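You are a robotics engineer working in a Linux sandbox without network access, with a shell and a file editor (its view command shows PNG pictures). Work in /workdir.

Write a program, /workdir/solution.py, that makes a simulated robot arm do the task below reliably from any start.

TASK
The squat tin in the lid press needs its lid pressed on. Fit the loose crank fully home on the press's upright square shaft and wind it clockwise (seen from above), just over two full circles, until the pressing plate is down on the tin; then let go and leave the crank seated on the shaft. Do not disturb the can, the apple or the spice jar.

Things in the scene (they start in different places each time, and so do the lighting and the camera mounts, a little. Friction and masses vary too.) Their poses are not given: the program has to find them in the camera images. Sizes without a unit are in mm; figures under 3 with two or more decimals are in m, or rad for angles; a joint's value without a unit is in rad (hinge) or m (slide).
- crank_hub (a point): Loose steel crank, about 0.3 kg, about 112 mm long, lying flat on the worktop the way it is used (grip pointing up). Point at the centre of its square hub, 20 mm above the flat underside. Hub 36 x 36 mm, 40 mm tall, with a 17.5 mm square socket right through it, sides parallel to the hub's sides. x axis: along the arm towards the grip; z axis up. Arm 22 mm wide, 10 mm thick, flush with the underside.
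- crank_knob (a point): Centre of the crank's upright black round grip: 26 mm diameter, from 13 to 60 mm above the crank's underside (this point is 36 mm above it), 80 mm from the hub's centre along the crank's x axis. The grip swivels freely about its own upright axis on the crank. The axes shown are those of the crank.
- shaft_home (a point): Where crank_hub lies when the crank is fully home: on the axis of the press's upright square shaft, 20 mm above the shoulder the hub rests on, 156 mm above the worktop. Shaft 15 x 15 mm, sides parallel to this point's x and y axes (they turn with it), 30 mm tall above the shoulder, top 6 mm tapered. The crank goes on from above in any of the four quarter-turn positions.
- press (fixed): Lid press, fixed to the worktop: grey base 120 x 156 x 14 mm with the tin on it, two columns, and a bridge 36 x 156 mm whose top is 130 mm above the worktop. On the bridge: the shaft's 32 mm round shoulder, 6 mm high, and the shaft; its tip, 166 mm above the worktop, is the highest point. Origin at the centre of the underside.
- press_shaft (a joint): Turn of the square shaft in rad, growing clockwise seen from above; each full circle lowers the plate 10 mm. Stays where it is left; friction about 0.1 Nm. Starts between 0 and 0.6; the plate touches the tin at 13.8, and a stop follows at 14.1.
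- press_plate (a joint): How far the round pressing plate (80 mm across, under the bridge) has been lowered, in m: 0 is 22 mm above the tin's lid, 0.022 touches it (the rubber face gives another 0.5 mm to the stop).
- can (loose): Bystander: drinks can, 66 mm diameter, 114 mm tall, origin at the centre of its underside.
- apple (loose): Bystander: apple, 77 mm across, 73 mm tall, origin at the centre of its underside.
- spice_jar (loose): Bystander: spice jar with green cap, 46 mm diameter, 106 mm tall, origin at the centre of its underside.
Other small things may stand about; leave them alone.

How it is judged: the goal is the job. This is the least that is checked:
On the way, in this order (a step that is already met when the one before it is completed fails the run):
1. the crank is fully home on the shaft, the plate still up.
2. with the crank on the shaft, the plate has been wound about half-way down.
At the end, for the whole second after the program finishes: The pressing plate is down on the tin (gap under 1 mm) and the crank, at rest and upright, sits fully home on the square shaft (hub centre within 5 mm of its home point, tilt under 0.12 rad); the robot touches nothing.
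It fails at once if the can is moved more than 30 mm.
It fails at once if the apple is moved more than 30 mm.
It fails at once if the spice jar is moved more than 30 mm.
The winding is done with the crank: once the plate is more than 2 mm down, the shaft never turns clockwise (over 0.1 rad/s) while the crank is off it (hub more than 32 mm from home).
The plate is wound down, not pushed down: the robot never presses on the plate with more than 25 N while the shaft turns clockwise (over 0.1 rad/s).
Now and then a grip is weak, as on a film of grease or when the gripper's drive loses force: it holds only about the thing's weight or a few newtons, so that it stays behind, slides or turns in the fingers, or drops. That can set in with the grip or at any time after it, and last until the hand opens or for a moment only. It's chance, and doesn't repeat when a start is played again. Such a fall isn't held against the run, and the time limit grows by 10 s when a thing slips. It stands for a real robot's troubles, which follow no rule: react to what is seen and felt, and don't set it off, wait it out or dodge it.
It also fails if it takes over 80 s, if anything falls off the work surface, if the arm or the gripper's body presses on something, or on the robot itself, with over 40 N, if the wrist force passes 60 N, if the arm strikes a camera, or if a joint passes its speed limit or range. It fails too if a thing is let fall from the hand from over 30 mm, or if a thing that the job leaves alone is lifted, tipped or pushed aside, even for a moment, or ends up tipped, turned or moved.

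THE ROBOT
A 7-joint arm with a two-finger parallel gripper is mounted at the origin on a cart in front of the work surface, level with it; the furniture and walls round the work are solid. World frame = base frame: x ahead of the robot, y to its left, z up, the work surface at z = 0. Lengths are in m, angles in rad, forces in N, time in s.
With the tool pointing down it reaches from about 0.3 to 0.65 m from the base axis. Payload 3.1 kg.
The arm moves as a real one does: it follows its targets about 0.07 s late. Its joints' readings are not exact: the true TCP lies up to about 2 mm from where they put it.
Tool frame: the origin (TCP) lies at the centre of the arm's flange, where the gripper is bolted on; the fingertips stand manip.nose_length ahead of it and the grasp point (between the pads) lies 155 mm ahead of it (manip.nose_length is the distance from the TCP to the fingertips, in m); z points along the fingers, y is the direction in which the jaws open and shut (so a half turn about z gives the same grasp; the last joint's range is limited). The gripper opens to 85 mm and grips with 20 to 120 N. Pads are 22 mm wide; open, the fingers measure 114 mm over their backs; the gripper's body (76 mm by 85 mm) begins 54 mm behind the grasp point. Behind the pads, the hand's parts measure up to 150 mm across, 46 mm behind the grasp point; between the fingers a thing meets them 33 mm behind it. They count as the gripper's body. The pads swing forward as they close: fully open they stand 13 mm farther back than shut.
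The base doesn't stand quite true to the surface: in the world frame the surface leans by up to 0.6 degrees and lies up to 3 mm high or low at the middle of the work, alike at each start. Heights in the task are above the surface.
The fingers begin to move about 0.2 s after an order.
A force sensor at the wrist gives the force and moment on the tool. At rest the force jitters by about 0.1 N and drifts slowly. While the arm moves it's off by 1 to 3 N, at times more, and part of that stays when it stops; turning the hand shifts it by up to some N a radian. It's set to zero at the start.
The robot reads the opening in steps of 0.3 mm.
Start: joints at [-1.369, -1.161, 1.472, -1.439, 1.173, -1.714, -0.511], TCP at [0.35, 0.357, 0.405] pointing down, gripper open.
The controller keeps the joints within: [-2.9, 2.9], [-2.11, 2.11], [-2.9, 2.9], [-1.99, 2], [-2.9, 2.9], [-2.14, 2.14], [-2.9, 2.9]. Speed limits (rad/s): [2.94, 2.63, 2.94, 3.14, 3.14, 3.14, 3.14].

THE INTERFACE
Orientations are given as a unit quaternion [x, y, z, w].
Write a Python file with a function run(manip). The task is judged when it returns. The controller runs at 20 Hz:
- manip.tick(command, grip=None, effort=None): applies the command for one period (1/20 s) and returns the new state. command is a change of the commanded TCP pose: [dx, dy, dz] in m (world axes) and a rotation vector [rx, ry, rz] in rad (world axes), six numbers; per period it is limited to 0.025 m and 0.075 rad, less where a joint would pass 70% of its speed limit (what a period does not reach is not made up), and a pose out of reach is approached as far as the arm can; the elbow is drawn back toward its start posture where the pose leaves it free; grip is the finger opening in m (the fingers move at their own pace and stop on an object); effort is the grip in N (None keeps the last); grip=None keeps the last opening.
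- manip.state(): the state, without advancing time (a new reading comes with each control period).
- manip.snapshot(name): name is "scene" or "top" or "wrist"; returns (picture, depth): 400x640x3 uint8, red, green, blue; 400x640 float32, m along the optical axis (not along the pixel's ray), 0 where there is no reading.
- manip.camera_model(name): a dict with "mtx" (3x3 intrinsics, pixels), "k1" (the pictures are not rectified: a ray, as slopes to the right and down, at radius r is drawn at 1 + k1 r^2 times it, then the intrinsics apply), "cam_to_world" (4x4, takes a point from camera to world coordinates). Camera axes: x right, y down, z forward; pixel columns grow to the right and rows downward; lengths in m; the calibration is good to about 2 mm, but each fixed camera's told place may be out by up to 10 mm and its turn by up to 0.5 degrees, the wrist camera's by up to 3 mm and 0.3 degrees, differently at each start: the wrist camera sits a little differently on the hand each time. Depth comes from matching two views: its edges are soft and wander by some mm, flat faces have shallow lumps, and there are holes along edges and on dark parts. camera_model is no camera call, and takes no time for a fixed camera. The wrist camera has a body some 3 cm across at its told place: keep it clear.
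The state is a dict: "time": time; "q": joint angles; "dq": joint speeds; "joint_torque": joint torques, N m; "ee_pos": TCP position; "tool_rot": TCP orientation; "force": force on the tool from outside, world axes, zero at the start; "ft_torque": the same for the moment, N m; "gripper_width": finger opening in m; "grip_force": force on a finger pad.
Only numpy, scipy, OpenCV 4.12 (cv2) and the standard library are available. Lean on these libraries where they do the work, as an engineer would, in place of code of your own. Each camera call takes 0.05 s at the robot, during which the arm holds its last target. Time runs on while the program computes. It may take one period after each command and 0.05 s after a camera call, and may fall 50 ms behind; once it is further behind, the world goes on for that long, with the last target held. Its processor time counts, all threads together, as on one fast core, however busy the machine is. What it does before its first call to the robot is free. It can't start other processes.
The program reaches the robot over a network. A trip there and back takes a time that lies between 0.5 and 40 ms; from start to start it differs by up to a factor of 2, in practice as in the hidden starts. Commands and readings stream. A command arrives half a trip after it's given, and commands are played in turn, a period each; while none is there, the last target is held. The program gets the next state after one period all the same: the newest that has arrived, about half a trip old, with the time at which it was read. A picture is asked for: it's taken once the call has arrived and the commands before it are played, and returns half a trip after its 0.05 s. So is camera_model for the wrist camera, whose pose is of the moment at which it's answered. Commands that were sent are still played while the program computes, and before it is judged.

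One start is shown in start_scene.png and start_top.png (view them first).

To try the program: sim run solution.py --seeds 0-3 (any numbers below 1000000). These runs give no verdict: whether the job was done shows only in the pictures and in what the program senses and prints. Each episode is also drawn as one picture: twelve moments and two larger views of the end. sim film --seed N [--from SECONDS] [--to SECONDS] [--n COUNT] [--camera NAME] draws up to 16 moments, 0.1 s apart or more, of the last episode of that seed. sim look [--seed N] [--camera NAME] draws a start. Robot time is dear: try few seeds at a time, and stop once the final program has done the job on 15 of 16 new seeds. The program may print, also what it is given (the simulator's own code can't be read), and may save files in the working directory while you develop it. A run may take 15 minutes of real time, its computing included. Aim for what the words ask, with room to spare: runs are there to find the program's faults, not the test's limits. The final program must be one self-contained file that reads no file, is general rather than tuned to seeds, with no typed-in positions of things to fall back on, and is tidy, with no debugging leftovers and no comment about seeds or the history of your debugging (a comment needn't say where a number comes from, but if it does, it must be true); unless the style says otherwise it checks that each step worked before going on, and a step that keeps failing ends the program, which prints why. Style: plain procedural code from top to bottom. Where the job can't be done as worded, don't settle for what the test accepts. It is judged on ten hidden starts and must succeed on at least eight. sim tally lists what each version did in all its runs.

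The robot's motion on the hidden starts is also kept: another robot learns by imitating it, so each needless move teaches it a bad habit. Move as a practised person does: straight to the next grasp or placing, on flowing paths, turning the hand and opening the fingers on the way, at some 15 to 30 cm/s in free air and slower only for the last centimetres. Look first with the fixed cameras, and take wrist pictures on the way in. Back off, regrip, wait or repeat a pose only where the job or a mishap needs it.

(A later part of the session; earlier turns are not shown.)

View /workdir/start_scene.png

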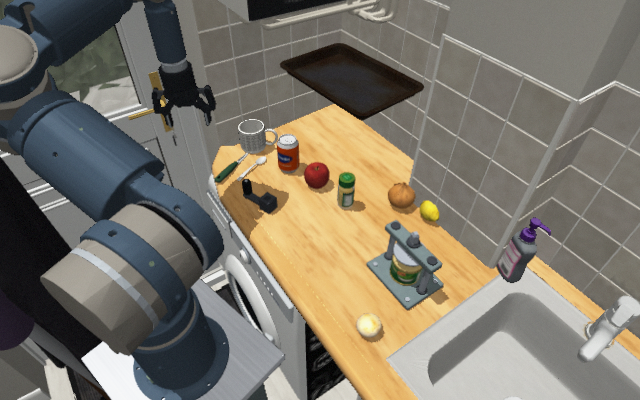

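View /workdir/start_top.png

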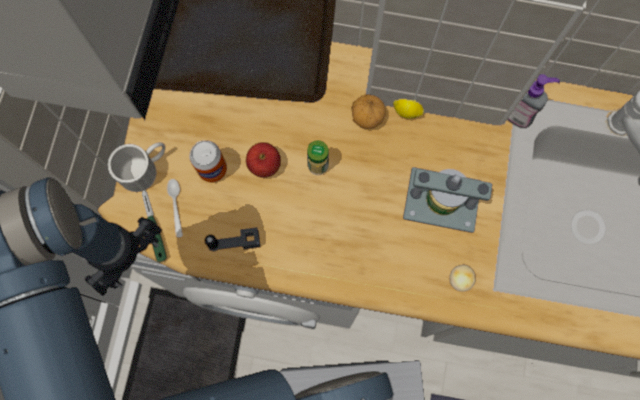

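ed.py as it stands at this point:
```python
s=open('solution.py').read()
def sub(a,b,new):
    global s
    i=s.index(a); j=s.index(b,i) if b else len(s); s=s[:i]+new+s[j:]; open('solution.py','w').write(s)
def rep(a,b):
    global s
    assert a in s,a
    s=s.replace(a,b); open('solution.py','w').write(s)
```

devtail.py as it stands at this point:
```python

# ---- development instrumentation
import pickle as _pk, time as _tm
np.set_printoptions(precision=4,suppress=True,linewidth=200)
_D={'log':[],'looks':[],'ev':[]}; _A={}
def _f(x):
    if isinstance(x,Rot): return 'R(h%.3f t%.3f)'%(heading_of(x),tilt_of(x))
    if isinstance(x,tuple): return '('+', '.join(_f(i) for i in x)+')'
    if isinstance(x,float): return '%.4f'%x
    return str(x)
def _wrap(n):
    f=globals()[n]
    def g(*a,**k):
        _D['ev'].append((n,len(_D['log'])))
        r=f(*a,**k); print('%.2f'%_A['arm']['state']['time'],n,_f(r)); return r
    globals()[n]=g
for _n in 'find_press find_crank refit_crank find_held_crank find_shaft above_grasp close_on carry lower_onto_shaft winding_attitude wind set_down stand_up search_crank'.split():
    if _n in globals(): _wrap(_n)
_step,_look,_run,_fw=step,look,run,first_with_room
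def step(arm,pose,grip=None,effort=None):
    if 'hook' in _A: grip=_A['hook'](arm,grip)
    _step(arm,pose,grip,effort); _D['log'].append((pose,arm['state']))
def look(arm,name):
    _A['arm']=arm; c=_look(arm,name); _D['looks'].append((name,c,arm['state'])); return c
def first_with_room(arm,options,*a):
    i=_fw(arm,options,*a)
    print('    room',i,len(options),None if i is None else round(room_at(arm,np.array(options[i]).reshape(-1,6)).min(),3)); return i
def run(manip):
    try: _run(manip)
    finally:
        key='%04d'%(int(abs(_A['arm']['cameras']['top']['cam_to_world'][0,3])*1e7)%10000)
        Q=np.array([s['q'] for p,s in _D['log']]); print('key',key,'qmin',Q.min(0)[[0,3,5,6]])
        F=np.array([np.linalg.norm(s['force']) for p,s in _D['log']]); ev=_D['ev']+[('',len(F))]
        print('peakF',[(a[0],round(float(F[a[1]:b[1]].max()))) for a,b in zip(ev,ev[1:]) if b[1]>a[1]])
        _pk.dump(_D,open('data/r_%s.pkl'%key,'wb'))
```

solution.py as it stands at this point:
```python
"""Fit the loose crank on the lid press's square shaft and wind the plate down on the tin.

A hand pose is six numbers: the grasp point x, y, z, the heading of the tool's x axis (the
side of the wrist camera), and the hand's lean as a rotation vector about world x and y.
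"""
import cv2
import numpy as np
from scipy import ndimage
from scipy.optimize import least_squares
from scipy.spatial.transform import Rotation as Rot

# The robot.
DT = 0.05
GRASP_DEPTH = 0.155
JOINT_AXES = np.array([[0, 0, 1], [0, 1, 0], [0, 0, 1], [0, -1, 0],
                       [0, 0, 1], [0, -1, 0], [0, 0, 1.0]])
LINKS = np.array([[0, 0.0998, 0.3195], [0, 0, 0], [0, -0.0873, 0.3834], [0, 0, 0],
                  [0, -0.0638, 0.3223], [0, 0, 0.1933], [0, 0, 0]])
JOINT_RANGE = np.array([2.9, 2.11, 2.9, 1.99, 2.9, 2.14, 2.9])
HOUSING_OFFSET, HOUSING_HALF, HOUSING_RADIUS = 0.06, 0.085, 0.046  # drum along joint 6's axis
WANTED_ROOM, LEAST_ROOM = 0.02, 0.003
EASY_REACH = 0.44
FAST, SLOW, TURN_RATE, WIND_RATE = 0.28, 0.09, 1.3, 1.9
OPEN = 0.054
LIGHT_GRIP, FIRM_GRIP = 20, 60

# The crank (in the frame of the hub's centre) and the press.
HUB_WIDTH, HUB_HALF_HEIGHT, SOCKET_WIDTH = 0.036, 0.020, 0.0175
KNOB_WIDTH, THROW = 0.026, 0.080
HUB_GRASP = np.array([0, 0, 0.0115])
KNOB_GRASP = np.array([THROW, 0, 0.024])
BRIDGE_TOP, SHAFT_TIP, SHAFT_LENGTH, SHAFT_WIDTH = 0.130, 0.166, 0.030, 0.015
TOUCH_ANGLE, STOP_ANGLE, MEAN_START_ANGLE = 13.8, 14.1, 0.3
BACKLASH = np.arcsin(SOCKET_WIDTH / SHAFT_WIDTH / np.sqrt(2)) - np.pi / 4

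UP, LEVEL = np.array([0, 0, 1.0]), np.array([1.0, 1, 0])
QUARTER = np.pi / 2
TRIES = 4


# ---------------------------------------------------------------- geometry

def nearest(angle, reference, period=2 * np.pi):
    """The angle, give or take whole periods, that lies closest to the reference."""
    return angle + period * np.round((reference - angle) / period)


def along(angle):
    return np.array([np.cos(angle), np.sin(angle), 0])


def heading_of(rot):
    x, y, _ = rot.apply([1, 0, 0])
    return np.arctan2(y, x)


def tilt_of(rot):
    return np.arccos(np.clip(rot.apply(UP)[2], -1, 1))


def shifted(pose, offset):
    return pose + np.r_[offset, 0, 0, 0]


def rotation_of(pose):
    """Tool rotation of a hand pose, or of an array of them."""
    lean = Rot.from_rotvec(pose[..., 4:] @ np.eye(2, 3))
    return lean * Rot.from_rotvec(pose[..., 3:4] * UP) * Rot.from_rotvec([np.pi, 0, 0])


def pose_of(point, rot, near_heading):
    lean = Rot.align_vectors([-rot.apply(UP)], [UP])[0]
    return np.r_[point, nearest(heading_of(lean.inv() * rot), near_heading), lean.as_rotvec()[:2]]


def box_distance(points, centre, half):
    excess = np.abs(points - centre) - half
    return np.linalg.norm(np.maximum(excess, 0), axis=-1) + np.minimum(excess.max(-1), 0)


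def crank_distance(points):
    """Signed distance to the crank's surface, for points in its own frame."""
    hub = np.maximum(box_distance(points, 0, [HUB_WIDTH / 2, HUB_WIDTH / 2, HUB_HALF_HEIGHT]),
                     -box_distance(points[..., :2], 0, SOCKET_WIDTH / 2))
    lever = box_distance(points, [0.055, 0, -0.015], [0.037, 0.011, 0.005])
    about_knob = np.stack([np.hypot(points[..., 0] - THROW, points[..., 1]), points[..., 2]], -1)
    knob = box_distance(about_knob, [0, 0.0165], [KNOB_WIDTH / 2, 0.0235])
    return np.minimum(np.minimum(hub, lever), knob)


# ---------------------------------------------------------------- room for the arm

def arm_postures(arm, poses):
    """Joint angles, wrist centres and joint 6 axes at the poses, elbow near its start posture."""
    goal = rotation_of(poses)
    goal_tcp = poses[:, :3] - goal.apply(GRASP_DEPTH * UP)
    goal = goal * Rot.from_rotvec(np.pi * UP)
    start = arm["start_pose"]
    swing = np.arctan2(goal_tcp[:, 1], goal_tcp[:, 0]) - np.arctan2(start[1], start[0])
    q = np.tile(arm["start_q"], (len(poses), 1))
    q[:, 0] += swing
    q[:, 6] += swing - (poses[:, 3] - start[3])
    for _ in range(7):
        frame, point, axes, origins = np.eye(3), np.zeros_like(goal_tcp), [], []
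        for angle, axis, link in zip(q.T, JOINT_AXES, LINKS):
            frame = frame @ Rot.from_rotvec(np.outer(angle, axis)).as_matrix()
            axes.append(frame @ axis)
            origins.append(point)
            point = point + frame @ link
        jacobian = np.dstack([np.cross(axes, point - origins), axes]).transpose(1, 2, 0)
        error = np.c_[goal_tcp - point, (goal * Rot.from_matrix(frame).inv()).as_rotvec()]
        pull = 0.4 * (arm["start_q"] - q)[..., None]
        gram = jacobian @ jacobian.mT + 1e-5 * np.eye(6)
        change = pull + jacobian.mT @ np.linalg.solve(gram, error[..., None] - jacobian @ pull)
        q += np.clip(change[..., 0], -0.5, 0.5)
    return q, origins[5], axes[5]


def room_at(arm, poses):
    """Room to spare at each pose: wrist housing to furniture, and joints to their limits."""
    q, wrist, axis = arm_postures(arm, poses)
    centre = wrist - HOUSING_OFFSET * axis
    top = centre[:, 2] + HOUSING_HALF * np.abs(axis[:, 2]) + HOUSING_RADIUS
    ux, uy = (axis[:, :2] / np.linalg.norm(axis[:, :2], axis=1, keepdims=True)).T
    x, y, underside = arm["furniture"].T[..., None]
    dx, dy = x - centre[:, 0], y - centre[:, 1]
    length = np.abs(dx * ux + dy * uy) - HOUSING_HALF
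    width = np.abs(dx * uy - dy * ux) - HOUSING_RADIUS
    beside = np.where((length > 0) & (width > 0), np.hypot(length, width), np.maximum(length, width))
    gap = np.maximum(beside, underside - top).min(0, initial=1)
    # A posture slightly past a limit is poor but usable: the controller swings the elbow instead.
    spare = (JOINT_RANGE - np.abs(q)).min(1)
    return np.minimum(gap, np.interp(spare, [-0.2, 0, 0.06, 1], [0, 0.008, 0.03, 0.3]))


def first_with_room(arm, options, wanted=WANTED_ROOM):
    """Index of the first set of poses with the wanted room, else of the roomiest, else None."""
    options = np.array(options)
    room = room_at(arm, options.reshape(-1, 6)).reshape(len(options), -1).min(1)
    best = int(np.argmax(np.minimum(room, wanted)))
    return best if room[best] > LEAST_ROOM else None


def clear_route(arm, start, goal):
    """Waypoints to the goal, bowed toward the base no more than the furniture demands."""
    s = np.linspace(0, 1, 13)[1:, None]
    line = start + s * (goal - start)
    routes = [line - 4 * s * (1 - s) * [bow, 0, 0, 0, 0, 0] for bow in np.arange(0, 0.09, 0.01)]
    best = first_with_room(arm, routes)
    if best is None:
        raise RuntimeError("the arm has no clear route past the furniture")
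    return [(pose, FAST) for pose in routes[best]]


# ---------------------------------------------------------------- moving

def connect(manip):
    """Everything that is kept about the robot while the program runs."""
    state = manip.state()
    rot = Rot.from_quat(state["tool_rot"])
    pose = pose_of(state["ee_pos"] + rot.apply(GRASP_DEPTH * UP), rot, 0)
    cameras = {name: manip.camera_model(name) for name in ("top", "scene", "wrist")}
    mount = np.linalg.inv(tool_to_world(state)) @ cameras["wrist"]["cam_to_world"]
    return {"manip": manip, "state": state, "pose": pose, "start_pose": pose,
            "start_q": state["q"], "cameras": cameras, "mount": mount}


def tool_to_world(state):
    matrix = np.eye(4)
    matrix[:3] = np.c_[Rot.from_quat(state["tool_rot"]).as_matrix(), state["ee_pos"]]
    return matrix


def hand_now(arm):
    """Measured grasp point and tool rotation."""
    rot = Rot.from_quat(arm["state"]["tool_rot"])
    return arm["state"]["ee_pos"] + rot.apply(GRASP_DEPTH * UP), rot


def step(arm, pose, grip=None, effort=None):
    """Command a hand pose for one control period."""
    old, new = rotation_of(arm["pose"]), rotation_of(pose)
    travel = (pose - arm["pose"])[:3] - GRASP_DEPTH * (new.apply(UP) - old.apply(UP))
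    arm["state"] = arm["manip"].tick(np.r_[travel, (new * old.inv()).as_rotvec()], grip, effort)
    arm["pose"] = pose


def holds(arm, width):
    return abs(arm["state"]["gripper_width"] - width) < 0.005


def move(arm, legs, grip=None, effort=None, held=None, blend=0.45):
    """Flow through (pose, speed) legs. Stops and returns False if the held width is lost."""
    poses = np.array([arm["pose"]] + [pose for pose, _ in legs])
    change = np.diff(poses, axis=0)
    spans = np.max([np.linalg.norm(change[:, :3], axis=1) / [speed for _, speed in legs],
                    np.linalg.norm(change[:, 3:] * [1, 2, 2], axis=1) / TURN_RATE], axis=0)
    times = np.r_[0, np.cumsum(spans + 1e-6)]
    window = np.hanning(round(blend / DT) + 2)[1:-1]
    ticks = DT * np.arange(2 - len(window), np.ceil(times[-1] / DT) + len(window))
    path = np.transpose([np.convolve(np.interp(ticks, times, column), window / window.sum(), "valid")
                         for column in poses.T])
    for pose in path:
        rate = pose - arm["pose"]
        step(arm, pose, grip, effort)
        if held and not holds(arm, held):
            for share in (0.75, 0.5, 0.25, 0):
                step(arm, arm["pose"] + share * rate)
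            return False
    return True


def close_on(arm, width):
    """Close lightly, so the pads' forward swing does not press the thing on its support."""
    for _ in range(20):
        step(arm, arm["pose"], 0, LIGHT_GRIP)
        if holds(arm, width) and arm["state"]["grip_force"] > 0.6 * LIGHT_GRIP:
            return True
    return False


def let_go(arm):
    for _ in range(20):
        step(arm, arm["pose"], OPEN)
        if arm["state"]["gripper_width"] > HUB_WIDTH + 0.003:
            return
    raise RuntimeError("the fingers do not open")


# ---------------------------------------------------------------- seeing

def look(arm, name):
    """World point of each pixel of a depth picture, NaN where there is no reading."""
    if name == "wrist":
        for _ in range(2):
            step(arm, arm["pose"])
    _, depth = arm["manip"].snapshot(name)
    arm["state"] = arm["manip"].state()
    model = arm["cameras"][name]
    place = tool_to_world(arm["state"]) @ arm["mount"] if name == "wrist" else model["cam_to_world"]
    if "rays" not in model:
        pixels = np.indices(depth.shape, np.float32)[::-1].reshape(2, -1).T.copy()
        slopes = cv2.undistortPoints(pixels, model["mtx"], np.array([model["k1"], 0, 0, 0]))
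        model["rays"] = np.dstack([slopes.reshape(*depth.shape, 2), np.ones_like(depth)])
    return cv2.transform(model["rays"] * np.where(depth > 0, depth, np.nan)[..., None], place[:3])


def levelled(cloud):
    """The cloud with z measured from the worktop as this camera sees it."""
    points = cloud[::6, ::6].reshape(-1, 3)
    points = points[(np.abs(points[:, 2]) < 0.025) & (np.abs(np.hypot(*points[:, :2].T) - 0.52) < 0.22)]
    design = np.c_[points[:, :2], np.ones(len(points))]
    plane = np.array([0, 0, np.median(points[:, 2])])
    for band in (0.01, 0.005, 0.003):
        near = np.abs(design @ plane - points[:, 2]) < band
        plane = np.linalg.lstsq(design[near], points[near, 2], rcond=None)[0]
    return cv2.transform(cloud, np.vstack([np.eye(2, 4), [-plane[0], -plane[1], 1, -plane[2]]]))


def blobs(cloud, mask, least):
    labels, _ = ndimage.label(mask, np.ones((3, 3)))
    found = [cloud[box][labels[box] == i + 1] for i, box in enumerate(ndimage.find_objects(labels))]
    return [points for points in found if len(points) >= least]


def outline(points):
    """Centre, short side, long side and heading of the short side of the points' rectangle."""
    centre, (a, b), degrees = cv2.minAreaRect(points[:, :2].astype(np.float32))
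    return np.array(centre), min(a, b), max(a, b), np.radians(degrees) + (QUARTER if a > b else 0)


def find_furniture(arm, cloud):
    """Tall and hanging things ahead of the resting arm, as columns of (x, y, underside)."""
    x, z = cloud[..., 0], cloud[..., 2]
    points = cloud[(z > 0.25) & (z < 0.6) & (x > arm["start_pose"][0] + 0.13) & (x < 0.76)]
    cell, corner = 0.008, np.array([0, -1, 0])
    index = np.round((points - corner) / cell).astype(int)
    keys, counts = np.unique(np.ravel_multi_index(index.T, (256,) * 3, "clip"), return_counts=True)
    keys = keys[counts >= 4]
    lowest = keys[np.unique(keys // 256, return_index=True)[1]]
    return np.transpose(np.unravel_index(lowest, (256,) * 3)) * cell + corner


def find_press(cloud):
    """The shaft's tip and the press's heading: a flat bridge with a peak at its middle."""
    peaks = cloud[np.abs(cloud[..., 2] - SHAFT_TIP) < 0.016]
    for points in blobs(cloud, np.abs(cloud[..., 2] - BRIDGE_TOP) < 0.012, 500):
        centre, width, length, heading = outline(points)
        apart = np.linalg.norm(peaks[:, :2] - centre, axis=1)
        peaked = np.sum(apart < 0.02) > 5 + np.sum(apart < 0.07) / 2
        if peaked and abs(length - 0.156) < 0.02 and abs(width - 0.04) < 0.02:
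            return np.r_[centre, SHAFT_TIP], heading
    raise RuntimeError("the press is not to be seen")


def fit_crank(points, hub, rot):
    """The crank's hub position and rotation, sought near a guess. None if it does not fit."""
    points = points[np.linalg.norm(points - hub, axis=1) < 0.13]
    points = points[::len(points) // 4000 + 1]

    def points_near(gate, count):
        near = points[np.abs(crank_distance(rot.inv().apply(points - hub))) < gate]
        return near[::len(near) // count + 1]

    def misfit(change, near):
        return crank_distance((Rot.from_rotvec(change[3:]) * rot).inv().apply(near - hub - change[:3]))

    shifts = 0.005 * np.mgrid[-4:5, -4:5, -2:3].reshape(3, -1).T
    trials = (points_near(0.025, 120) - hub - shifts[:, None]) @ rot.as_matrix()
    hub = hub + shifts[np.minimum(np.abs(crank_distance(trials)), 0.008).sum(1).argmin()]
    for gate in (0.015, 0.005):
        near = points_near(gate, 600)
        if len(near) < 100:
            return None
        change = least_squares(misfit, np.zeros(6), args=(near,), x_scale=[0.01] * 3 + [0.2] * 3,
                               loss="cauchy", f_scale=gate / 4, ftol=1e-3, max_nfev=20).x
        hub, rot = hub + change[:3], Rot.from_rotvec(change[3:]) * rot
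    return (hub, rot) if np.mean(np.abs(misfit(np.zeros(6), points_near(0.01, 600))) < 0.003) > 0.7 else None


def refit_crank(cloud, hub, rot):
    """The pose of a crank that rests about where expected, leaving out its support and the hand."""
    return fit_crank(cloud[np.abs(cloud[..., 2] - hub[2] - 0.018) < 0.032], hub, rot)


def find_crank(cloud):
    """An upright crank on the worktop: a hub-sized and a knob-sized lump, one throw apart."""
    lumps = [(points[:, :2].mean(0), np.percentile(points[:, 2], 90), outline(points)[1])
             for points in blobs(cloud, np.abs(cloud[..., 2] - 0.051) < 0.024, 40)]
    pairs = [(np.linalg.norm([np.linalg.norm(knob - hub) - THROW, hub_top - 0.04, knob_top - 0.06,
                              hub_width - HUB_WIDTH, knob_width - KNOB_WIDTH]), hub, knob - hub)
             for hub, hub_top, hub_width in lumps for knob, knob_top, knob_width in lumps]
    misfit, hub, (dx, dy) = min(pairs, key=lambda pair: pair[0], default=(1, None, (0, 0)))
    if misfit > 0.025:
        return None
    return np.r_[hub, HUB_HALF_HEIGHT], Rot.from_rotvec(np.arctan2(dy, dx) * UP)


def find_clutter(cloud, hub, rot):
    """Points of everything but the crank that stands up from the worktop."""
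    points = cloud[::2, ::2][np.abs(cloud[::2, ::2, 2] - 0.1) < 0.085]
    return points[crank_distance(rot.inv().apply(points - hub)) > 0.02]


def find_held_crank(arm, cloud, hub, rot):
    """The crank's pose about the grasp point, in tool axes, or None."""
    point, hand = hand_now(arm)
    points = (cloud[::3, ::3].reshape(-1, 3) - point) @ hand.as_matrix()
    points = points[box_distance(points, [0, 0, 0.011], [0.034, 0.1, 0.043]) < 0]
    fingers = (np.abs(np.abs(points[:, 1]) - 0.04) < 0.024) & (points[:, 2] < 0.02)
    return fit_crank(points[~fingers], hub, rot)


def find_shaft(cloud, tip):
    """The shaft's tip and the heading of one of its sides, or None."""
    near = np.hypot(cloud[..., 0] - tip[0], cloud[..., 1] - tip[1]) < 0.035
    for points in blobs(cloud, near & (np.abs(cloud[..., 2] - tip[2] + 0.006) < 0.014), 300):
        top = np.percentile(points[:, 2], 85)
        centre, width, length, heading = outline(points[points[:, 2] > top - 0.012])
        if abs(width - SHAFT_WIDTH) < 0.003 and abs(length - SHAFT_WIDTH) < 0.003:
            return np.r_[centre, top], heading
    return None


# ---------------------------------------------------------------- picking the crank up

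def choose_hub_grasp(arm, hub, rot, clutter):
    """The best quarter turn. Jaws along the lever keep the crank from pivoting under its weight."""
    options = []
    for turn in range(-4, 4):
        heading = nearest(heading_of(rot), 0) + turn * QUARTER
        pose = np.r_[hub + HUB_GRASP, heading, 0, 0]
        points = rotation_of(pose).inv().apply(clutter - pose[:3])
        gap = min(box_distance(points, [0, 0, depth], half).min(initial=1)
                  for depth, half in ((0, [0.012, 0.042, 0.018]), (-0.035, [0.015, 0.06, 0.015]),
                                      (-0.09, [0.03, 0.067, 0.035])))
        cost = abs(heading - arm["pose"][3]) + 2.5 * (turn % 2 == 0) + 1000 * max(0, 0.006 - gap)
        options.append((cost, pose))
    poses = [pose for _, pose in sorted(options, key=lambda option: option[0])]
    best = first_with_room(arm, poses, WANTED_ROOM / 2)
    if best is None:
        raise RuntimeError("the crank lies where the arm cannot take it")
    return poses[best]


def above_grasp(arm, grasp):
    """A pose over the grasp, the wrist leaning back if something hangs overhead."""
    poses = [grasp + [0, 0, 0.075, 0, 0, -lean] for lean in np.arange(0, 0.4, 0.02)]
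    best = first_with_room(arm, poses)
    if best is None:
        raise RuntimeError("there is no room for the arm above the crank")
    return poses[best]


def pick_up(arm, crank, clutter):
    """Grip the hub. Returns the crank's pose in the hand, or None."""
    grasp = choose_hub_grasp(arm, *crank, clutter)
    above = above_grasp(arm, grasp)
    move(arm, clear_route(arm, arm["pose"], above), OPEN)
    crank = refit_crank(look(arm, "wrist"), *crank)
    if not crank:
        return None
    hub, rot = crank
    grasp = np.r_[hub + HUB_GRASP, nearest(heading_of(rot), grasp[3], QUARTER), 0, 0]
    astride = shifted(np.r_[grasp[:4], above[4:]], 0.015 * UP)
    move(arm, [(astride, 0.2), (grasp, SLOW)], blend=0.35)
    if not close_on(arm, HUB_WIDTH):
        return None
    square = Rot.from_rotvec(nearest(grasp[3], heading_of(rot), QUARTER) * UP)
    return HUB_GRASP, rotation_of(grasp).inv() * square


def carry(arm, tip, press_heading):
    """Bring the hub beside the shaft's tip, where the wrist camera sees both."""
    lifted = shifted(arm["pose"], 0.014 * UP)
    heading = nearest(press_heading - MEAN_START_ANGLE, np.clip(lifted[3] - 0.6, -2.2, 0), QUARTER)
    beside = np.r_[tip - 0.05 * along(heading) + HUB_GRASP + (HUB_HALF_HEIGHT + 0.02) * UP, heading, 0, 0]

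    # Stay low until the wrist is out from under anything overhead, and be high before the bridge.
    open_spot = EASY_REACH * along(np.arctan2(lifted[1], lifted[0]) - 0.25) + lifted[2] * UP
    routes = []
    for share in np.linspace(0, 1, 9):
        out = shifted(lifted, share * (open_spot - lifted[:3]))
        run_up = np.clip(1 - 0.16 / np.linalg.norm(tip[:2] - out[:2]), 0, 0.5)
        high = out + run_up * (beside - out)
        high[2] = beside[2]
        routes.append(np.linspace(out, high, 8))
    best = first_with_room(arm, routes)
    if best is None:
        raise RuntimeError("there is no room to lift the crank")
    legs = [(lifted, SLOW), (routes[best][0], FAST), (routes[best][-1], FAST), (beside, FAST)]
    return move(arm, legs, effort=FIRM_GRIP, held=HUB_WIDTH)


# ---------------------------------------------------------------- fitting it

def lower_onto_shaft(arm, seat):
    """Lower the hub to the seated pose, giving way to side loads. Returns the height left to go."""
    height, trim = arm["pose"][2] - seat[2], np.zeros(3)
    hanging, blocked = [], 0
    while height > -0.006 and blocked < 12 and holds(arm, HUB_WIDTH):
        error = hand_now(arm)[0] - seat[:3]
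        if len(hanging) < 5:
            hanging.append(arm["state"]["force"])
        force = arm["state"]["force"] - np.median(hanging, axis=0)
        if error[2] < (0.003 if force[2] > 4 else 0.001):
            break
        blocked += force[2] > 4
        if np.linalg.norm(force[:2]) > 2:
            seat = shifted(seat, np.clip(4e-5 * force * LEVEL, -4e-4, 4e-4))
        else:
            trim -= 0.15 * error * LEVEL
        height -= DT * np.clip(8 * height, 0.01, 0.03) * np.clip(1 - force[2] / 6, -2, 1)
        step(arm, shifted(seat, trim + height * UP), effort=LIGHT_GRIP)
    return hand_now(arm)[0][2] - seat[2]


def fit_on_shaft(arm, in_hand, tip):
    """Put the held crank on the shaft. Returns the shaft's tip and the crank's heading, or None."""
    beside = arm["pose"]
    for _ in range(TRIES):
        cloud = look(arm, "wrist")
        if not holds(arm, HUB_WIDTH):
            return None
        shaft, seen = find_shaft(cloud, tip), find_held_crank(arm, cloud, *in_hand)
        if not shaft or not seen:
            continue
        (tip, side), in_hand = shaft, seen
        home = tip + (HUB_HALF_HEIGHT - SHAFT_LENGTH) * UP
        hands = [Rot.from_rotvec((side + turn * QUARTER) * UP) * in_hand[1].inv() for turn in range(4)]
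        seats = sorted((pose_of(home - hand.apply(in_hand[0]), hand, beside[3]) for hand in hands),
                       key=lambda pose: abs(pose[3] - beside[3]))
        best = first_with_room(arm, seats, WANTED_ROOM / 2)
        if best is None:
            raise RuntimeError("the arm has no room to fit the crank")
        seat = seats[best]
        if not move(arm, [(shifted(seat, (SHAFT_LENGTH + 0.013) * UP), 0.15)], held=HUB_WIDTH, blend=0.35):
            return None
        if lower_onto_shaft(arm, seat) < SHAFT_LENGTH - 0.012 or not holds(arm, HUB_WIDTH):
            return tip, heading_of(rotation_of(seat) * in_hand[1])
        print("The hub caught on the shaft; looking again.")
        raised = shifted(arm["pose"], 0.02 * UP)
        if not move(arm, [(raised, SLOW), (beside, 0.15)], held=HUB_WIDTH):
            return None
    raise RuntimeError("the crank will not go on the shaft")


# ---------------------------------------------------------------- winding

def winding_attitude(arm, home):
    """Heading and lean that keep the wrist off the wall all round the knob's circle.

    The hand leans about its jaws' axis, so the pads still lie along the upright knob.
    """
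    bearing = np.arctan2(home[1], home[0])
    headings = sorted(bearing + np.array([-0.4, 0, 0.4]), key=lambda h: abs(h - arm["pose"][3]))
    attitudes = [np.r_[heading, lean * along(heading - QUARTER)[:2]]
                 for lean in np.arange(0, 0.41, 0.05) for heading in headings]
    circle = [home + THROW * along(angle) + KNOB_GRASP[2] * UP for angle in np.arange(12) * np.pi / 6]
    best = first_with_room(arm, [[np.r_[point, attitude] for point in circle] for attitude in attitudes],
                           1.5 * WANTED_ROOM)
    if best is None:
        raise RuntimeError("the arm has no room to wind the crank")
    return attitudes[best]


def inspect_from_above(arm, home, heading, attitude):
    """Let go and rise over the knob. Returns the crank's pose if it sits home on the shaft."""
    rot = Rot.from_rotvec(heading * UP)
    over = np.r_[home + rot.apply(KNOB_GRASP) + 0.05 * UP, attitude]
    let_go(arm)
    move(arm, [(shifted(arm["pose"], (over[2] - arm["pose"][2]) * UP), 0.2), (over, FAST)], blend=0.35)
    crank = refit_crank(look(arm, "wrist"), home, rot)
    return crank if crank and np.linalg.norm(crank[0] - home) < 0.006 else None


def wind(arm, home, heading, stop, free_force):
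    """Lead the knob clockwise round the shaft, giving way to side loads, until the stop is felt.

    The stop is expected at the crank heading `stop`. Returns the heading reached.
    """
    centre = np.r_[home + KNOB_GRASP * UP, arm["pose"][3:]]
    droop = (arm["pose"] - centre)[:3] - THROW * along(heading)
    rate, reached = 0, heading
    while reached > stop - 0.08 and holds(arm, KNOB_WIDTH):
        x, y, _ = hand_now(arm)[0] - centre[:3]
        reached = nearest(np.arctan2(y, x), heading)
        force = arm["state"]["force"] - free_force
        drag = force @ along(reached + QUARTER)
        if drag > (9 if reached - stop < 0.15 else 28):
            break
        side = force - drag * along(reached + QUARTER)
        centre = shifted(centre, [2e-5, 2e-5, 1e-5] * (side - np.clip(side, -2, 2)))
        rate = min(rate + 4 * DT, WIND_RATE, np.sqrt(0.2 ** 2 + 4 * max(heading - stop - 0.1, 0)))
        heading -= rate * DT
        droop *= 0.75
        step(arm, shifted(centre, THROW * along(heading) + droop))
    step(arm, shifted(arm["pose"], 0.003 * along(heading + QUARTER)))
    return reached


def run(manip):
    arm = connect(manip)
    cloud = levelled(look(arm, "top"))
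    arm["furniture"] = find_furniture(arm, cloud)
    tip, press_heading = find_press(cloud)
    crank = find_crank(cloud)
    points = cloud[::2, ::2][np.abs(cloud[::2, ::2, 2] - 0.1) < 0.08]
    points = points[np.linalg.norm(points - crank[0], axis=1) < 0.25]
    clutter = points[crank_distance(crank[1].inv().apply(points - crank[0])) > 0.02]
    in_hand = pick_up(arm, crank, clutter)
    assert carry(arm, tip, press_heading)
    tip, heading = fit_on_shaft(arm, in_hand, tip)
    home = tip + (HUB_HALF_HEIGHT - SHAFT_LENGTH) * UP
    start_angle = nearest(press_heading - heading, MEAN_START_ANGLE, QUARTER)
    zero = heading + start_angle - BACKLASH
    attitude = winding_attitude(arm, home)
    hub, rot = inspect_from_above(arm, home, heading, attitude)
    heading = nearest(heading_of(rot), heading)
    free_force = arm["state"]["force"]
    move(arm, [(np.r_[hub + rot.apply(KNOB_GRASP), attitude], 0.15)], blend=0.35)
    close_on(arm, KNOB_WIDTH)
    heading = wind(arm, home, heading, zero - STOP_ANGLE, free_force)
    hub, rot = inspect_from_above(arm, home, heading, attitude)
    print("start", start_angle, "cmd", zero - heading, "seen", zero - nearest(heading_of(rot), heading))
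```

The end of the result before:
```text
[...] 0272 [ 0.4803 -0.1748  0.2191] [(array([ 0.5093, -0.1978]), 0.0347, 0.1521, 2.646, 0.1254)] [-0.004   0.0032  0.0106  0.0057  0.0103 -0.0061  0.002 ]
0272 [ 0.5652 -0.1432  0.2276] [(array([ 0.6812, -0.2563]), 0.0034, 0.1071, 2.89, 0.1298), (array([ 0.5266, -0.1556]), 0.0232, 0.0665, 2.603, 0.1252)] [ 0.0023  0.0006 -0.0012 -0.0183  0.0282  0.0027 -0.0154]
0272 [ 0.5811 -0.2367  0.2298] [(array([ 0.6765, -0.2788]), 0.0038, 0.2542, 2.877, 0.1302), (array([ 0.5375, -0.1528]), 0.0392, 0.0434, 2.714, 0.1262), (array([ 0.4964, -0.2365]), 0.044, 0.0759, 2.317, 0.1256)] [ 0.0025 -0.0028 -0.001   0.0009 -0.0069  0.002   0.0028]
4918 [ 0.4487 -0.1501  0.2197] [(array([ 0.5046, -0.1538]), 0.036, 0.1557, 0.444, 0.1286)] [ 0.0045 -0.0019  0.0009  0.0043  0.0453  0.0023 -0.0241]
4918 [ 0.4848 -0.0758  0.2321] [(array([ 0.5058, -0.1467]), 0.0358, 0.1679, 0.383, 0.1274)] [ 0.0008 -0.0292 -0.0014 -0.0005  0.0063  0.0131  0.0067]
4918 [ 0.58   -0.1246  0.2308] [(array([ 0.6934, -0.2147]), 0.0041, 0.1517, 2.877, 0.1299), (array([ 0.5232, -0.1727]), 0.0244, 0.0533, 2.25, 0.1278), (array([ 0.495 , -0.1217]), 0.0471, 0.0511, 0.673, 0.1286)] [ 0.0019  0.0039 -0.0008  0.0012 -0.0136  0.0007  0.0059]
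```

```bash
cd /workdir; python3 - <<'E'
import pickle
from solution import *
for k,c,z in (('4337',(.5235,-.234),-.121+.39),('4438',(.493,-.2135),2.913+.24),('0272',(.509,-.2),.7835+.292)):
    d=pickle.load(open('data/r_%s.pkl'%k,'rb')); ev=d['ev']; i=[j for j,e in enumerate(ev) if e[0]=='wind'][0]
    L=d['log'][ev[i][1]:ev[i+1][1]-14]; G=np.array([hand_now({'state':s})[0][:2]-c for p,s in L]); a=np.unwrap(np.arctan2(G[:,1],G[:,0]))
    dr=np.array([s['force']@along(t+QUARTER) for (p,s),t in zip(L,a)])
    print(k,np.percentile(dr[:-25],[5,50,95,100]).round(1),' '.join('%.2f:%.0f'%(z-BACKLASH-t,f) for t,f in list(zip(a,dr))[-30:]))
E
```

View /workdir/pics/film_39_9.png

```text
4337 [0.4 1.5 2.6 3. ] 12.88:1 12.97:1 13.07:1 13.17:0 13.26:1 13.33:2 13.41:2 13.49:1 13.56:1 13.62:1 13.68:1 13.73:-0 13.77:0 13.81:1 13.84:1 13.87:4 13.89:5 13.91:7 13.92:8 13.93:8 13.93:8 13.94:9 13.95:9 13.95:10 13.95:9 13.95:9 13.95:8 13.95:7 13.96:-0 13.96:-0
4438 [0.6 1.6 2.7 3.4] 13.23:1 13.32:1 13.40:1 13.47:1 13.54:2 13.60:1 13.66:2 13.71:1 13.76:1 13.80:1 13.84:0 13.87:3 13.89:3 13.90:4 13.91:5 13.91:5 13.92:5 13.93:6 13.94:6 13.95:7 13.96:8 13.97:9 13.97:9 13.98:9 13.98:9 13.98:8 13.98:8 13.98:8 13.99:-1 13.99:-1
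0272 [0.5 1.7 2.4 2.8] 12.51:2 12.60:2 12.70:2 12.79:1 12.89:2 12.98:2 13.07:2 13.17:1 13.25:1 13.34:2 13.42:2 13.49:1 13.56:1 13.63:1 13.69:1 13.74:1 13.79:1 13.83:1 13.87:4 13.90:7 13.92:9 13.93:10 13.95:10 13.95:9 13.95:9 13.95:9 13.95:9 13.95:3 13.96:0 13.97:0
```

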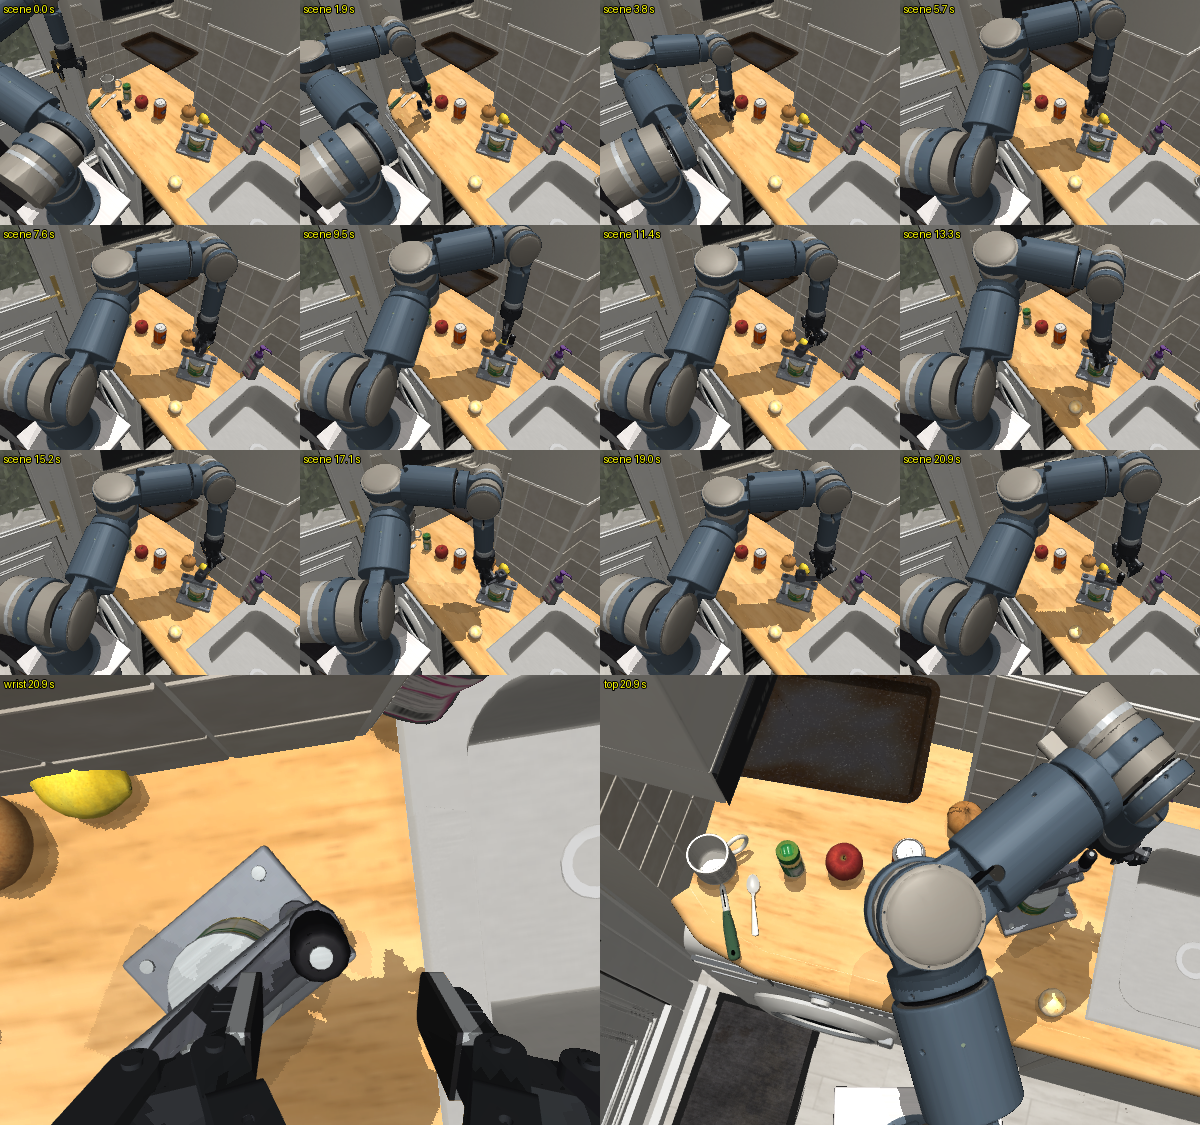

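```bash
cd /workdir; python3 - <<'E'
from ed import *
rep("OPEN = 0.054\nLIGHT_GRIP, FIRM_GRIP = 20, 60","OPEN = 0.054\nGRIP = 22  # light: the pads swing forward as they close and press the thing on its support")
rep("def step(arm, pose, grip=None, effort=None)","def step(arm, pose, grip=None)")
rep(".as_rotvec()], grip, effort)",".as_rotvec()], grip, GRIP)")
rep("grip=None, effort=None, held","grip=None, held")
rep("step(arm, pose, grip, effort)","step(arm, pose, grip)")
rep('''    """Close lightly, so the pads' forward swing does not press the thing on its support."""\n''','''    """Close the fingers. True once they grip something of this width."""\n''')
rep("0, LIGHT_GRIP)","0)"); rep("0.6 * LIGHT_GRIP","0.6 * GRIP"); rep("effort=FIRM_GRIP, ",""); rep(", effort=LIGHT_GRIP","")
sub("    # A posture slightly","def first_with",'''    # Slightly past the elbow's limit is poor but usable: the controller swings the elbow aside.
    spare = 0.5 * (JOINT_RANGE - np.abs(q))
    spare[:, 3] = np.maximum(spare[:, 3], 0.01 + 0.1 * spare[:, 3])
    return np.minimum(gap, spare.min(1))


''')
rep("first_with_room(arm, poses, WANTED_ROOM / 2)","first_with_room(arm, poses, LEAST_ROOM)")
rep("room[best] > LEAST_ROOM","room[best] >= LEAST_ROOM")
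rep("TOUCH_ANGLE, STOP_ANGLE, MEAN_START_ANGLE = 13.8, 14.1, 0.3","TOUCH_ANGLE, STOP_ANGLE, MEAN_START_ANGLE = 13.8, 14.1, 0.3\nTIP_TO_HOME = np.array([0, 0, HUB_HALF_HEIGHT - SHAFT_LENGTH])")
sub("def choose_hub_grasp","def carry",'''def choose_hub_grasp(arm, hub, rot, clutter):
    """The best quarter turn. Jaws along the lever keep the crank from pivoting under its weight."""
    clutter = clutter[np.linalg.norm(clutter - hub, axis=1) < 0.22]
    options = []
    for turn in range(-4, 4):
        pose = np.r_[hub + HUB_GRASP, heading_of(rot) + turn * QUARTER, 0, 0]
        points = (clutter - pose[:3]) @ rotation_of(pose).as_matrix()
        gap = min(box_distance(points, *box).min(initial=0.006) for box in HAND_BOXES)
        if gap > -0.005 and abs(pose[3]) < np.pi:
            options.append((abs(pose[3] - arm["pose"][3]) + 2.5 * (turn % 2 == 0) - 1000 * gap, pose))
    poses = [pose for _, pose in sorted(options, key=lambda option: option[0])]
    best = first_with_room(arm, poses, LEAST_ROOM) if poses else None
    if best is None:
        raise RuntimeError("the crank lies where the hand cannot take it")
    return poses[best]


def way_up(arm, grasp, height):
    """A pose just over the grasp and one at the height, the wrist leaning back from any overhang."""
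    poses = [np.r_[grasp[:2], height, grasp[3], 0, -lean] for lean in np.arange(0, 0.4, 0.02)]
    best = first_with_room(arm, poses)
    if best is None:
        raise RuntimeError("there is no room for the arm above the crank")
    return shifted(poses[best], (grasp[2] + 0.015 - height) * UP), poses[best]


def withdraw(arm):
    """Open the hand and, if it is low, raise it to where the wrist camera has a view."""
    let_go(arm)
    if arm["pose"][2] < VIEW_HEIGHT - 0.015:
        astride, above = way_up(arm, arm["pose"], VIEW_HEIGHT)
        move(arm, [(astride, SLOW), (above, FAST)])


def pick_up(arm, crank, clutter, height):
    """Come in over the crank at the height and grip its hub. Returns its pose in the hand, or None."""
    grasp = choose_hub_grasp(arm, *crank, clutter)
    astride, above = way_up(arm, grasp, height)
    move(arm, clear_route(arm, above), OPEN)
    crank = refit_crank(look(arm, "wrist"), *crank)
    if not crank or tilt_of(crank[1]) > 0.2:
        return None
    hub, rot = crank
    exact = np.r_[hub + HUB_GRASP, nearest(heading_of(rot), grasp[3], QUARTER), 0, 0]
    move(arm, [(astride + exact - grasp, 0.2), (exact, SLOW)], blend=0.35)
    if not close_on(arm, HUB_WIDTH):
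        return None
    return HUB_GRASP, rotation_of(exact).inv() * rot


def search_crank(arm):
    """Find a lost crank, taking the arm out of the top camera's view only if need be."""
    for name in ("wrist", "scene", "top"):
        crank = find_crank(levelled(look(arm, name)))
        if crank:
            return crank
    move(arm, clear_route(arm, arm["start_pose"]))
    crank = find_crank(levelled(look(arm, "top")))
    if not crank:
        raise RuntimeError("the dropped crank is not to be seen lying flat on the worktop")
    return crank


''')
rep("def clear_route(arm, start, goal)","def clear_route(arm, goal)")
rep("line = start + s * (goal - start)",'line = arm["pose"] + s * (goal - arm["pose"])')
rep("EASY_REACH = 0.44",'''HAND_BOXES = [([0, 0, 0], [0.012, 0.042, 0.018]),  # centre and half size about the grasp point: pads,
              ([0, 0, -0.035], [0.015, 0.06, 0.015]),  # knuckles,
              ([0, 0, -0.09], [0.03, 0.067, 0.035]),  # body
              ([0.08, -0.012, -0.124], [0.018, 0.018, 0.018])]  # and camera
EASY_REACH, VIEW_HEIGHT, SAFE_HEIGHT = 0.44, 0.105, 0.21''')
sub("def lower_onto_shaft","def winding_attitude",'''def lower_onto_shaft(arm, seat):
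    """Lower the hub to the seated pose, giving way to side loads. Returns the height left to go."""
    height = arm["pose"][2] - seat[2]
    hanging, blocked = [], 0
    while height > -0.002 and blocked < 12 and holds(arm, HUB_WIDTH):
        if hand_now(arm)[0][2] - seat[2] < 0.002:
            break
        if len(hanging) < 5:
            hanging.append(arm["state"]["force"])
        force = arm["state"]["force"] - np.median(hanging, axis=0)
        blocked += force[2] > 4
        if np.linalg.norm(force[:2]) > 2:
            seat = shifted(seat, np.clip(3e-5 * force * LEVEL, -3e-4, 3e-4))
        height -= DT * np.clip(6 * height, 0.008, 0.03) * np.clip(1 - force[2] / 6, -1, 1)
        step(arm, shifted(seat, height * UP))
    return hand_now(arm)[0][2] - seat[2]


def fit_on_shaft(arm, in_hand, tip):
    """Put the held crank on the shaft. Returns the hub's home and the crank's heading, or None."""
    beside = arm["pose"]
    for _ in range(TRIES):
        cloud = look(arm, "wrist")
        if not holds(arm, HUB_WIDTH):
            return None
        shaft, held = find_shaft(cloud, tip), find_held_crank(arm, cloud, *in_hand)
        if not shaft or not held:
            print("The shaft or the held hub was not made out; looking again.")
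            continue
        (tip, side), (hub, rot) = shaft, held

        # The jaws centre the hub, so any offset seen across them is the camera mount's error.
        skew = hub * [0, 1, 0]
        arm["mount"][:3, 3] -= skew
        hub, home = hub - skew, tip - hand_now(arm)[1].apply(skew) + TIP_TO_HOME

        hands = [Rot.from_rotvec((side + turn * QUARTER) * UP) * rot.inv() for turn in range(4)]
        seats = sorted((pose_of(home - hand.apply(hub), hand, beside[3]) for hand in hands),
                       key=lambda pose: abs(pose[3] - beside[3]))
        best = first_with_room(arm, seats, WANTED_ROOM / 2)
        if best is None:
            raise RuntimeError("the arm has no room to fit the crank")
        seat = seats[best]
        if not move(arm, [(shifted(seat, (SHAFT_LENGTH + 0.014) * UP), 0.15)], held=HUB_WIDTH, blend=0.35):
            return None
        if lower_onto_shaft(arm, seat) < SHAFT_LENGTH - 0.012 or not holds(arm, HUB_WIDTH):
            return home, heading_of(rotation_of(seat) * rot)
        print("The hub caught on the shaft; looking again.")
        if not move(arm, [(shifted(arm["pose"], 0.025 * UP), SLOW), (beside, 0.15)], held=HUB_WIDTH):
            return None
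    raise RuntimeError("the crank will not go on the shaft")


def inspect_crank(arm, home, heading, attitude):
    """Let go and rise by the knob, with the hub in view. The crank's pose, if it is on the shaft."""
    rot = Rot.from_rotvec(heading * UP)
    ahead = along(attitude[0])
    knob = rot.apply(KNOB_GRASP)
    view = np.r_[home + knob - max(knob @ ahead, 0) * ahead, attitude]
    view[2] = max(view[2], arm["pose"][2]) + 0.05
    let_go(arm)
    move(arm, [(shifted(arm["pose"], (view[2] - arm["pose"][2]) * UP), 0.2), (view, FAST)], blend=0.35)
    crank = refit_crank(look(arm, "wrist"), home + 0.004 * UP, rot)
    if crank and np.linalg.norm((crank[0] - home)[:2]) < 0.012 and tilt_of(crank[1]) < 0.35:
        return crank
    return None


def ease_home(arm, home, hub, rot):
    """Take a crank that sticks part-way down the shaft by its hub, level it and lower it."""
    heading = nearest(heading_of(rot) + QUARTER, arm["pose"][3], np.pi)
    seat = np.r_[home + HUB_GRASP, heading, 0, 0]
    hand = rot * Rot.from_rotvec(-heading_of(rot) * UP) * rotation_of(seat)
    grasp = pose_of(hub + rot.apply(HUB_GRASP), hand, heading)
    above = np.r_[grasp[:2], arm["pose"][2], grasp[3:]]
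    if first_with_room(arm, [[above, grasp, seat]]) is None:
        raise RuntimeError("the crank sticks on the shaft and the arm has no room to free it")
    move(arm, [(above, FAST), (grasp, SLOW)])
    if close_on(arm, HUB_WIDTH):
        move(arm, [(shifted(seat, (hub[2] - home[2]) * UP), SLOW)])
        lower_onto_shaft(arm, seat)


def confirm_seated(arm, home, heading, attitude):
    """Let go and see that the crank is fully home. Returns its pose, or None if it is off the shaft."""
    for _ in range(TRIES):
        crank = inspect_crank(arm, home, heading, attitude)
        if not crank or crank[0][2] - home[2] < 0.004:
            return crank
        print("The crank sits high on the shaft; easing it home.")
        ease_home(arm, home, *crank)
        heading = heading_of(crank[1])
    raise RuntimeError("the crank will not go fully home")


# ---------------------------------------------------------------- winding

''')
sub("def inspect_from_above",None,'''def wind(arm, home, heading, touch, free_force):
    """Lead the knob clockwise round the shaft, giving way to side loads, until the tin resists.

    The plate should meet the tin at the crank heading `touch`. Returns the heading reached.
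    """
    centre = np.r_[home + KNOB_GRASP * UP, arm["pose"][3:]]
    droop = (arm["pose"] - centre)[:3] - THROW * along(heading)
    rate, reached = 0, heading
    while heading > touch - (STOP_ANGLE - TOUCH_ANGLE) and holds(arm, KNOB_WIDTH):
        x, y, _ = hand_now(arm)[0] - centre[:3]
        reached = nearest(np.arctan2(y, x), heading)
        force = arm["state"]["force"] - free_force
        drag = force @ along(reached + QUARTER)
        if drag > (6.5 if reached - touch < 0.1 else 15):
            break
        side = force - drag * along(reached + QUARTER)
        centre = shifted(centre, [2e-5, 2e-5, 1e-5] * (side - np.clip(side, -2, 2)))
        rate = min(rate + 4 * DT, WIND_RATE, np.sqrt(0.35 ** 2 + 5 * max(heading - touch + 0.05, 0)))
        heading -= rate * DT
        droop *= 0.75
        step(arm, shifted(centre, THROW * along(heading) + droop))
    return reached


# ---------------------------------------------------------------- the job

def press_lid(arm):
    # Survey the worktop from above.
    cloud = levelled(look(arm, "top"))
    arm["furniture"] = find_furniture(arm, cloud)
    tip, press_heading = find_press(cloud)
    crank = find_crank(cloud) or find_crank(levelled(look(arm, "scene")))
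    if not crank:
        raise RuntimeError("the crank is not to be seen")
    clutter = find_clutter(cloud, *crank)

    # Fetch the crank and seat it on the shaft.
    for attempt in range(TRIES):
        in_hand = pick_up(arm, crank, clutter, SAFE_HEIGHT if attempt else VIEW_HEIGHT)
        fitted = in_hand and carry(arm, tip, press_heading) and fit_on_shaft(arm, in_hand, tip)
        if fitted:
            home, heading = fitted
            attitude = winding_attitude(arm, home)
            crank = confirm_seated(arm, home, heading, attitude)
            if crank:
                break
        print("The crank is neither in the hand nor on the shaft; fetching it again.")
        withdraw(arm)
        crank = search_crank(arm)
    else:
        raise RuntimeError("the crank keeps getting away")

    # The shaft's sides tell how far it was turned at the start, and so where the tin will be met.
    start_angle = nearest(press_heading - heading, MEAN_START_ANGLE, QUARTER)
    touch = heading - (TOUCH_ANGLE - start_angle) - BACKLASH

    # Wind by the knob, taking it again should it slip away.
    for _ in range(TRIES):
        hub, rot = crank
        heading = nearest(heading_of(rot), heading)
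        free_force = arm["state"]["force"]
        move(arm, [(np.r_[hub + rot.apply(KNOB_GRASP), attitude], 0.15)], blend=0.35)
        if close_on(arm, KNOB_WIDTH):
            heading = wind(arm, home, heading, touch, free_force)
        crank = confirm_seated(arm, home, heading, attitude)
        if not crank:
            raise RuntimeError("the crank is no longer seen on the shaft")
        # Once let go, the crank may fall back through its play on the shaft.
        if heading < touch + 0.1 and nearest(heading_of(crank[1]), heading) < touch + BACKLASH:
            return
        print("The plate is not down yet; taking the knob again.")
    raise RuntimeError("the plate could not be wound down")


def run(manip):
    try:
        press_lid(connect(manip))
        print("Done: the plate is down on the tin and the crank is seated on the shaft.")
    except RuntimeError as reason:
        print(f"Stopped: {reason}.")
''')
E
sed -i 's/def step(arm,pose,grip=None,effort=None)/def step(arm,pose,grip=None)/; s/_step(arm,pose,grip,effort)/_step(arm,pose,grip)/; s/above_grasp //' devtail.py
cat solution.py devtail.py > dev.py; sim run dev.py --seeds 20,22,32,35,46,13 | grep -v "room\|drawn\|find_press\|close_on True"
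```

```text
seed 20: ran (21.72 s, 0.16 s of it while the program computed)
  peaks (forces smoothed over 0.04 s; joint_speed as a share of its limit): {'wrist_N': 26.2, 'joint_speed': 0.37}
  printed:
    0.12 find_crank ([0.4203 0.0347 0.02  ], R(h2.341 t0.000))
    2.06 refit_crank ([0.4245 0.0445 0.0186], R(h2.309 t0.009))
    5.62 carry True
    5.81 find_shaft ([ 0.4942 -0.2143  0.1648], 1.3407)
    5.81 find_held_crank ([-0.0001  0.0013  0.0162], R(h-1.574 t3.137))
    8.21 lower_onto_shaft 0.0018
    8.21 winding_attitude [-0.4068 -0.0396 -0.0918]
    9.60 refit_crank ([ 0.494  -0.2123  0.1546], R(h1.345 t0.033))
    18.95 wind -12.4997
    20.35 refit_crank ([ 0.4942 -0.2129  0.1551], R(h0.123 t0.037))
    Done: the plate is down on the tin and the crank is seated on the shaft.
    key 4438 qmin [-2.7804 -1.9824 -1.7136 -1.6633]
    peakF [('find_crank', 2), ('refit_crank', 2), ('close_on', 29), ('carry', 27), ('find_held_crank', 4), ('lower_onto_shaft', 29), ('winding_attitude', 4), ('refit_crank', 2), ('close_on', 10), ('wind', 25)]
seed 22: ran (21.36 s, 0.1 s of it while the program computed)
  peaks (forces smoothed over 0.04 s; joint_speed as a share of its limit): {'wrist_N': 22.68, 'joint_speed': 0.34}
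  printed:
    0.12 find_crank ([0.4742 0.1521 0.02  ], R(h1.287 t0.000))
    1.81 refit_crank ([0.4771 0.1584 0.0163], R(h1.282 t0.010))
    5.51 carry True
    5.70 find_shaft ([ 0.498  -0.2459  0.1622], 1.4354)
    5.70 find_held_crank ([-0.0013  0.0016  0.0107], R(h-1.576 t3.138))
    8.00 lower_onto_shaft 0.0015
    8.00 winding_attitude [-0.4559 -0.066  -0.1347]
    9.44 refit_crank ([ 0.499  -0.2434  0.152 ], R(h1.446 t0.014))
    18.64 wind -12.4031
    20.04 refit_crank ([ 0.4982 -0.2436  0.1529], R(h0.285 t0.061))
    Done: the plate is down on the tin and the crank is seated on the shaft.
    key 6465 qmin [-2.822  -1.9673 -1.7136 -0.8181]
    peakF [('find_crank', 2), ('refit_crank', 2), ('close_on', 3), ('carry', 5), ('find_held_crank', 3), ('lower_onto_shaft', 3), ('winding_attitude', 9), ('refit_crank', 1), ('close_on', 4), ('wind', 25)]
seed 32: stopped at 3.64 s: the arm or the gripper's body pressed on something with over 40 N (arm wrist1 on boiler_c1) (3.64 s, 0.12 s of it while the program computed)
  peaks (forces smoothed over 0.04 s; joint_speed as a share of its limit): {'wrist_N': 11.38, 'joint_speed': 0.27}
  printed:
    0.10 find_crank ([0.4778 0.1933 0.02  ], R(h2.553 t0.000))
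    1.68 refit_crank ([0.4778 0.1747 0.0177], R(h2.521 t0.013))
    key 0811 qmin [-1.8125 -1.8744 -1.7136 -1.3426]
    peakF [('find_crank', 2), ('refit_crank', 2), ('close_on', 3), ('carry', 5)]
seed 35: ran (21.37 s, 0.16 s of it while the program computed)
  peaks (forces smoothed over 0.04 s; joint_speed as a share of its limit): {'wrist_N': 31.92, 'joint_speed': 0.33}
  printed:
    0.12 find_crank ([0.4163 0.1002 0.02  ], R(h2.521 t0.000))
    1.87 refit_crank ([0.4193 0.0959 0.015 ], R(h2.500 t0.014))
    5.32 carry True
    5.51 find_shaft ([ 0.4956 -0.2162  0.1612], 1.9649)
    5.51 find_held_crank ([-0.0003  0.0019  0.01  ], R(h-1.566 t3.134))
    7.81 lower_onto_shaft 0.0014
    7.81 winding_attitude [-0.0083 -0.0008 -0.1   ]
    9.30 refit_crank ([ 0.4952 -0.2126  0.1507], R(h1.964 t0.011))
    18.60 wind -12.1033
    20.00 refit_crank ([ 0.4957 -0.2132  0.1512], R(h0.539 t0.022))
    Done: the plate is down on the tin and the crank is seated on the shaft.
    key 7562 qmin [-2.8151 -1.9749 -1.7136 -1.727 ]
    peakF [('find_crank', 2), ('refit_crank', 2), ('close_on', 4), ('carry', 6), ('find_held_crank', 4), ('lower_onto_shaft', 4), ('winding_attitude', 3), ('refit_crank', 1), ('close_on', 2), ('wind', 33)]
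seed 46: ran (21.28 s, 0.17 s of it while the program computed)
  peaks (forces smoothed over 0.04 s; joint_speed as a share of its limit): {'wrist_N': 25.2, 'joint_speed': 0.36}
  printed:
    0.12 find_crank ([0.4294 0.1188 0.02  ], R(h2.033 t0.000))
    1.87 refit_crank ([0.4268 0.1257 0.0178], R(h2.020 t0.014))
    5.33 carry True
    5.52 find_shaft ([ 0.5269 -0.2604  0.1632], 1.1413)
    5.52 find_held_crank ([-0.001   0.001   0.0104], R(h-1.568 t3.134))
    7.92 lower_onto_shaft 0.0018
    7.92 winding_attitude [-0.4573 -0.1104 -0.2243]
    9.46 refit_crank ([ 0.5274 -0.2586  0.1529], R(h1.142 t0.023))
    18.51 wind -12.4027
    19.91 refit_crank ([ 0.5282 -0.26    0.1548], R(h0.340 t0.089))
    Done: the plate is down on the tin and the crank is seated on the shaft.
    key 0614 qmin [-2.8237 -1.9192 -1.7136 -0.9805]
    peakF [('find_crank', 2), ('refit_crank', 2), ('close_on', 5), ('carry', 4), ('find_held_crank', 4), ('lower_onto_shaft', 10), ('winding_attitude', 3), ('refit_crank', 2), ('close_on', 7), ('wind', 27)]
seed 13: stopped at 0.66 s: the arm or the gripper's body pressed on something with over 40 N (arm upper2 on coat_c1) (0.66 s, 0.05 s of it while the program computed)
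  peaks (forces smoothed over 0.04 s; joint_speed as a share of its limit): {'wrist_N': 3.32, 'joint_speed': 0.34}
  printed:
    0.11 find_crank ([0.4854 0.1266 0.02  ], R(h2.671 t0.000))
    key 9249 qmin [-1.3686 -1.6026 -1.7136 -0.6678]
    peakF [('find_crank', 2)]
6 run
```

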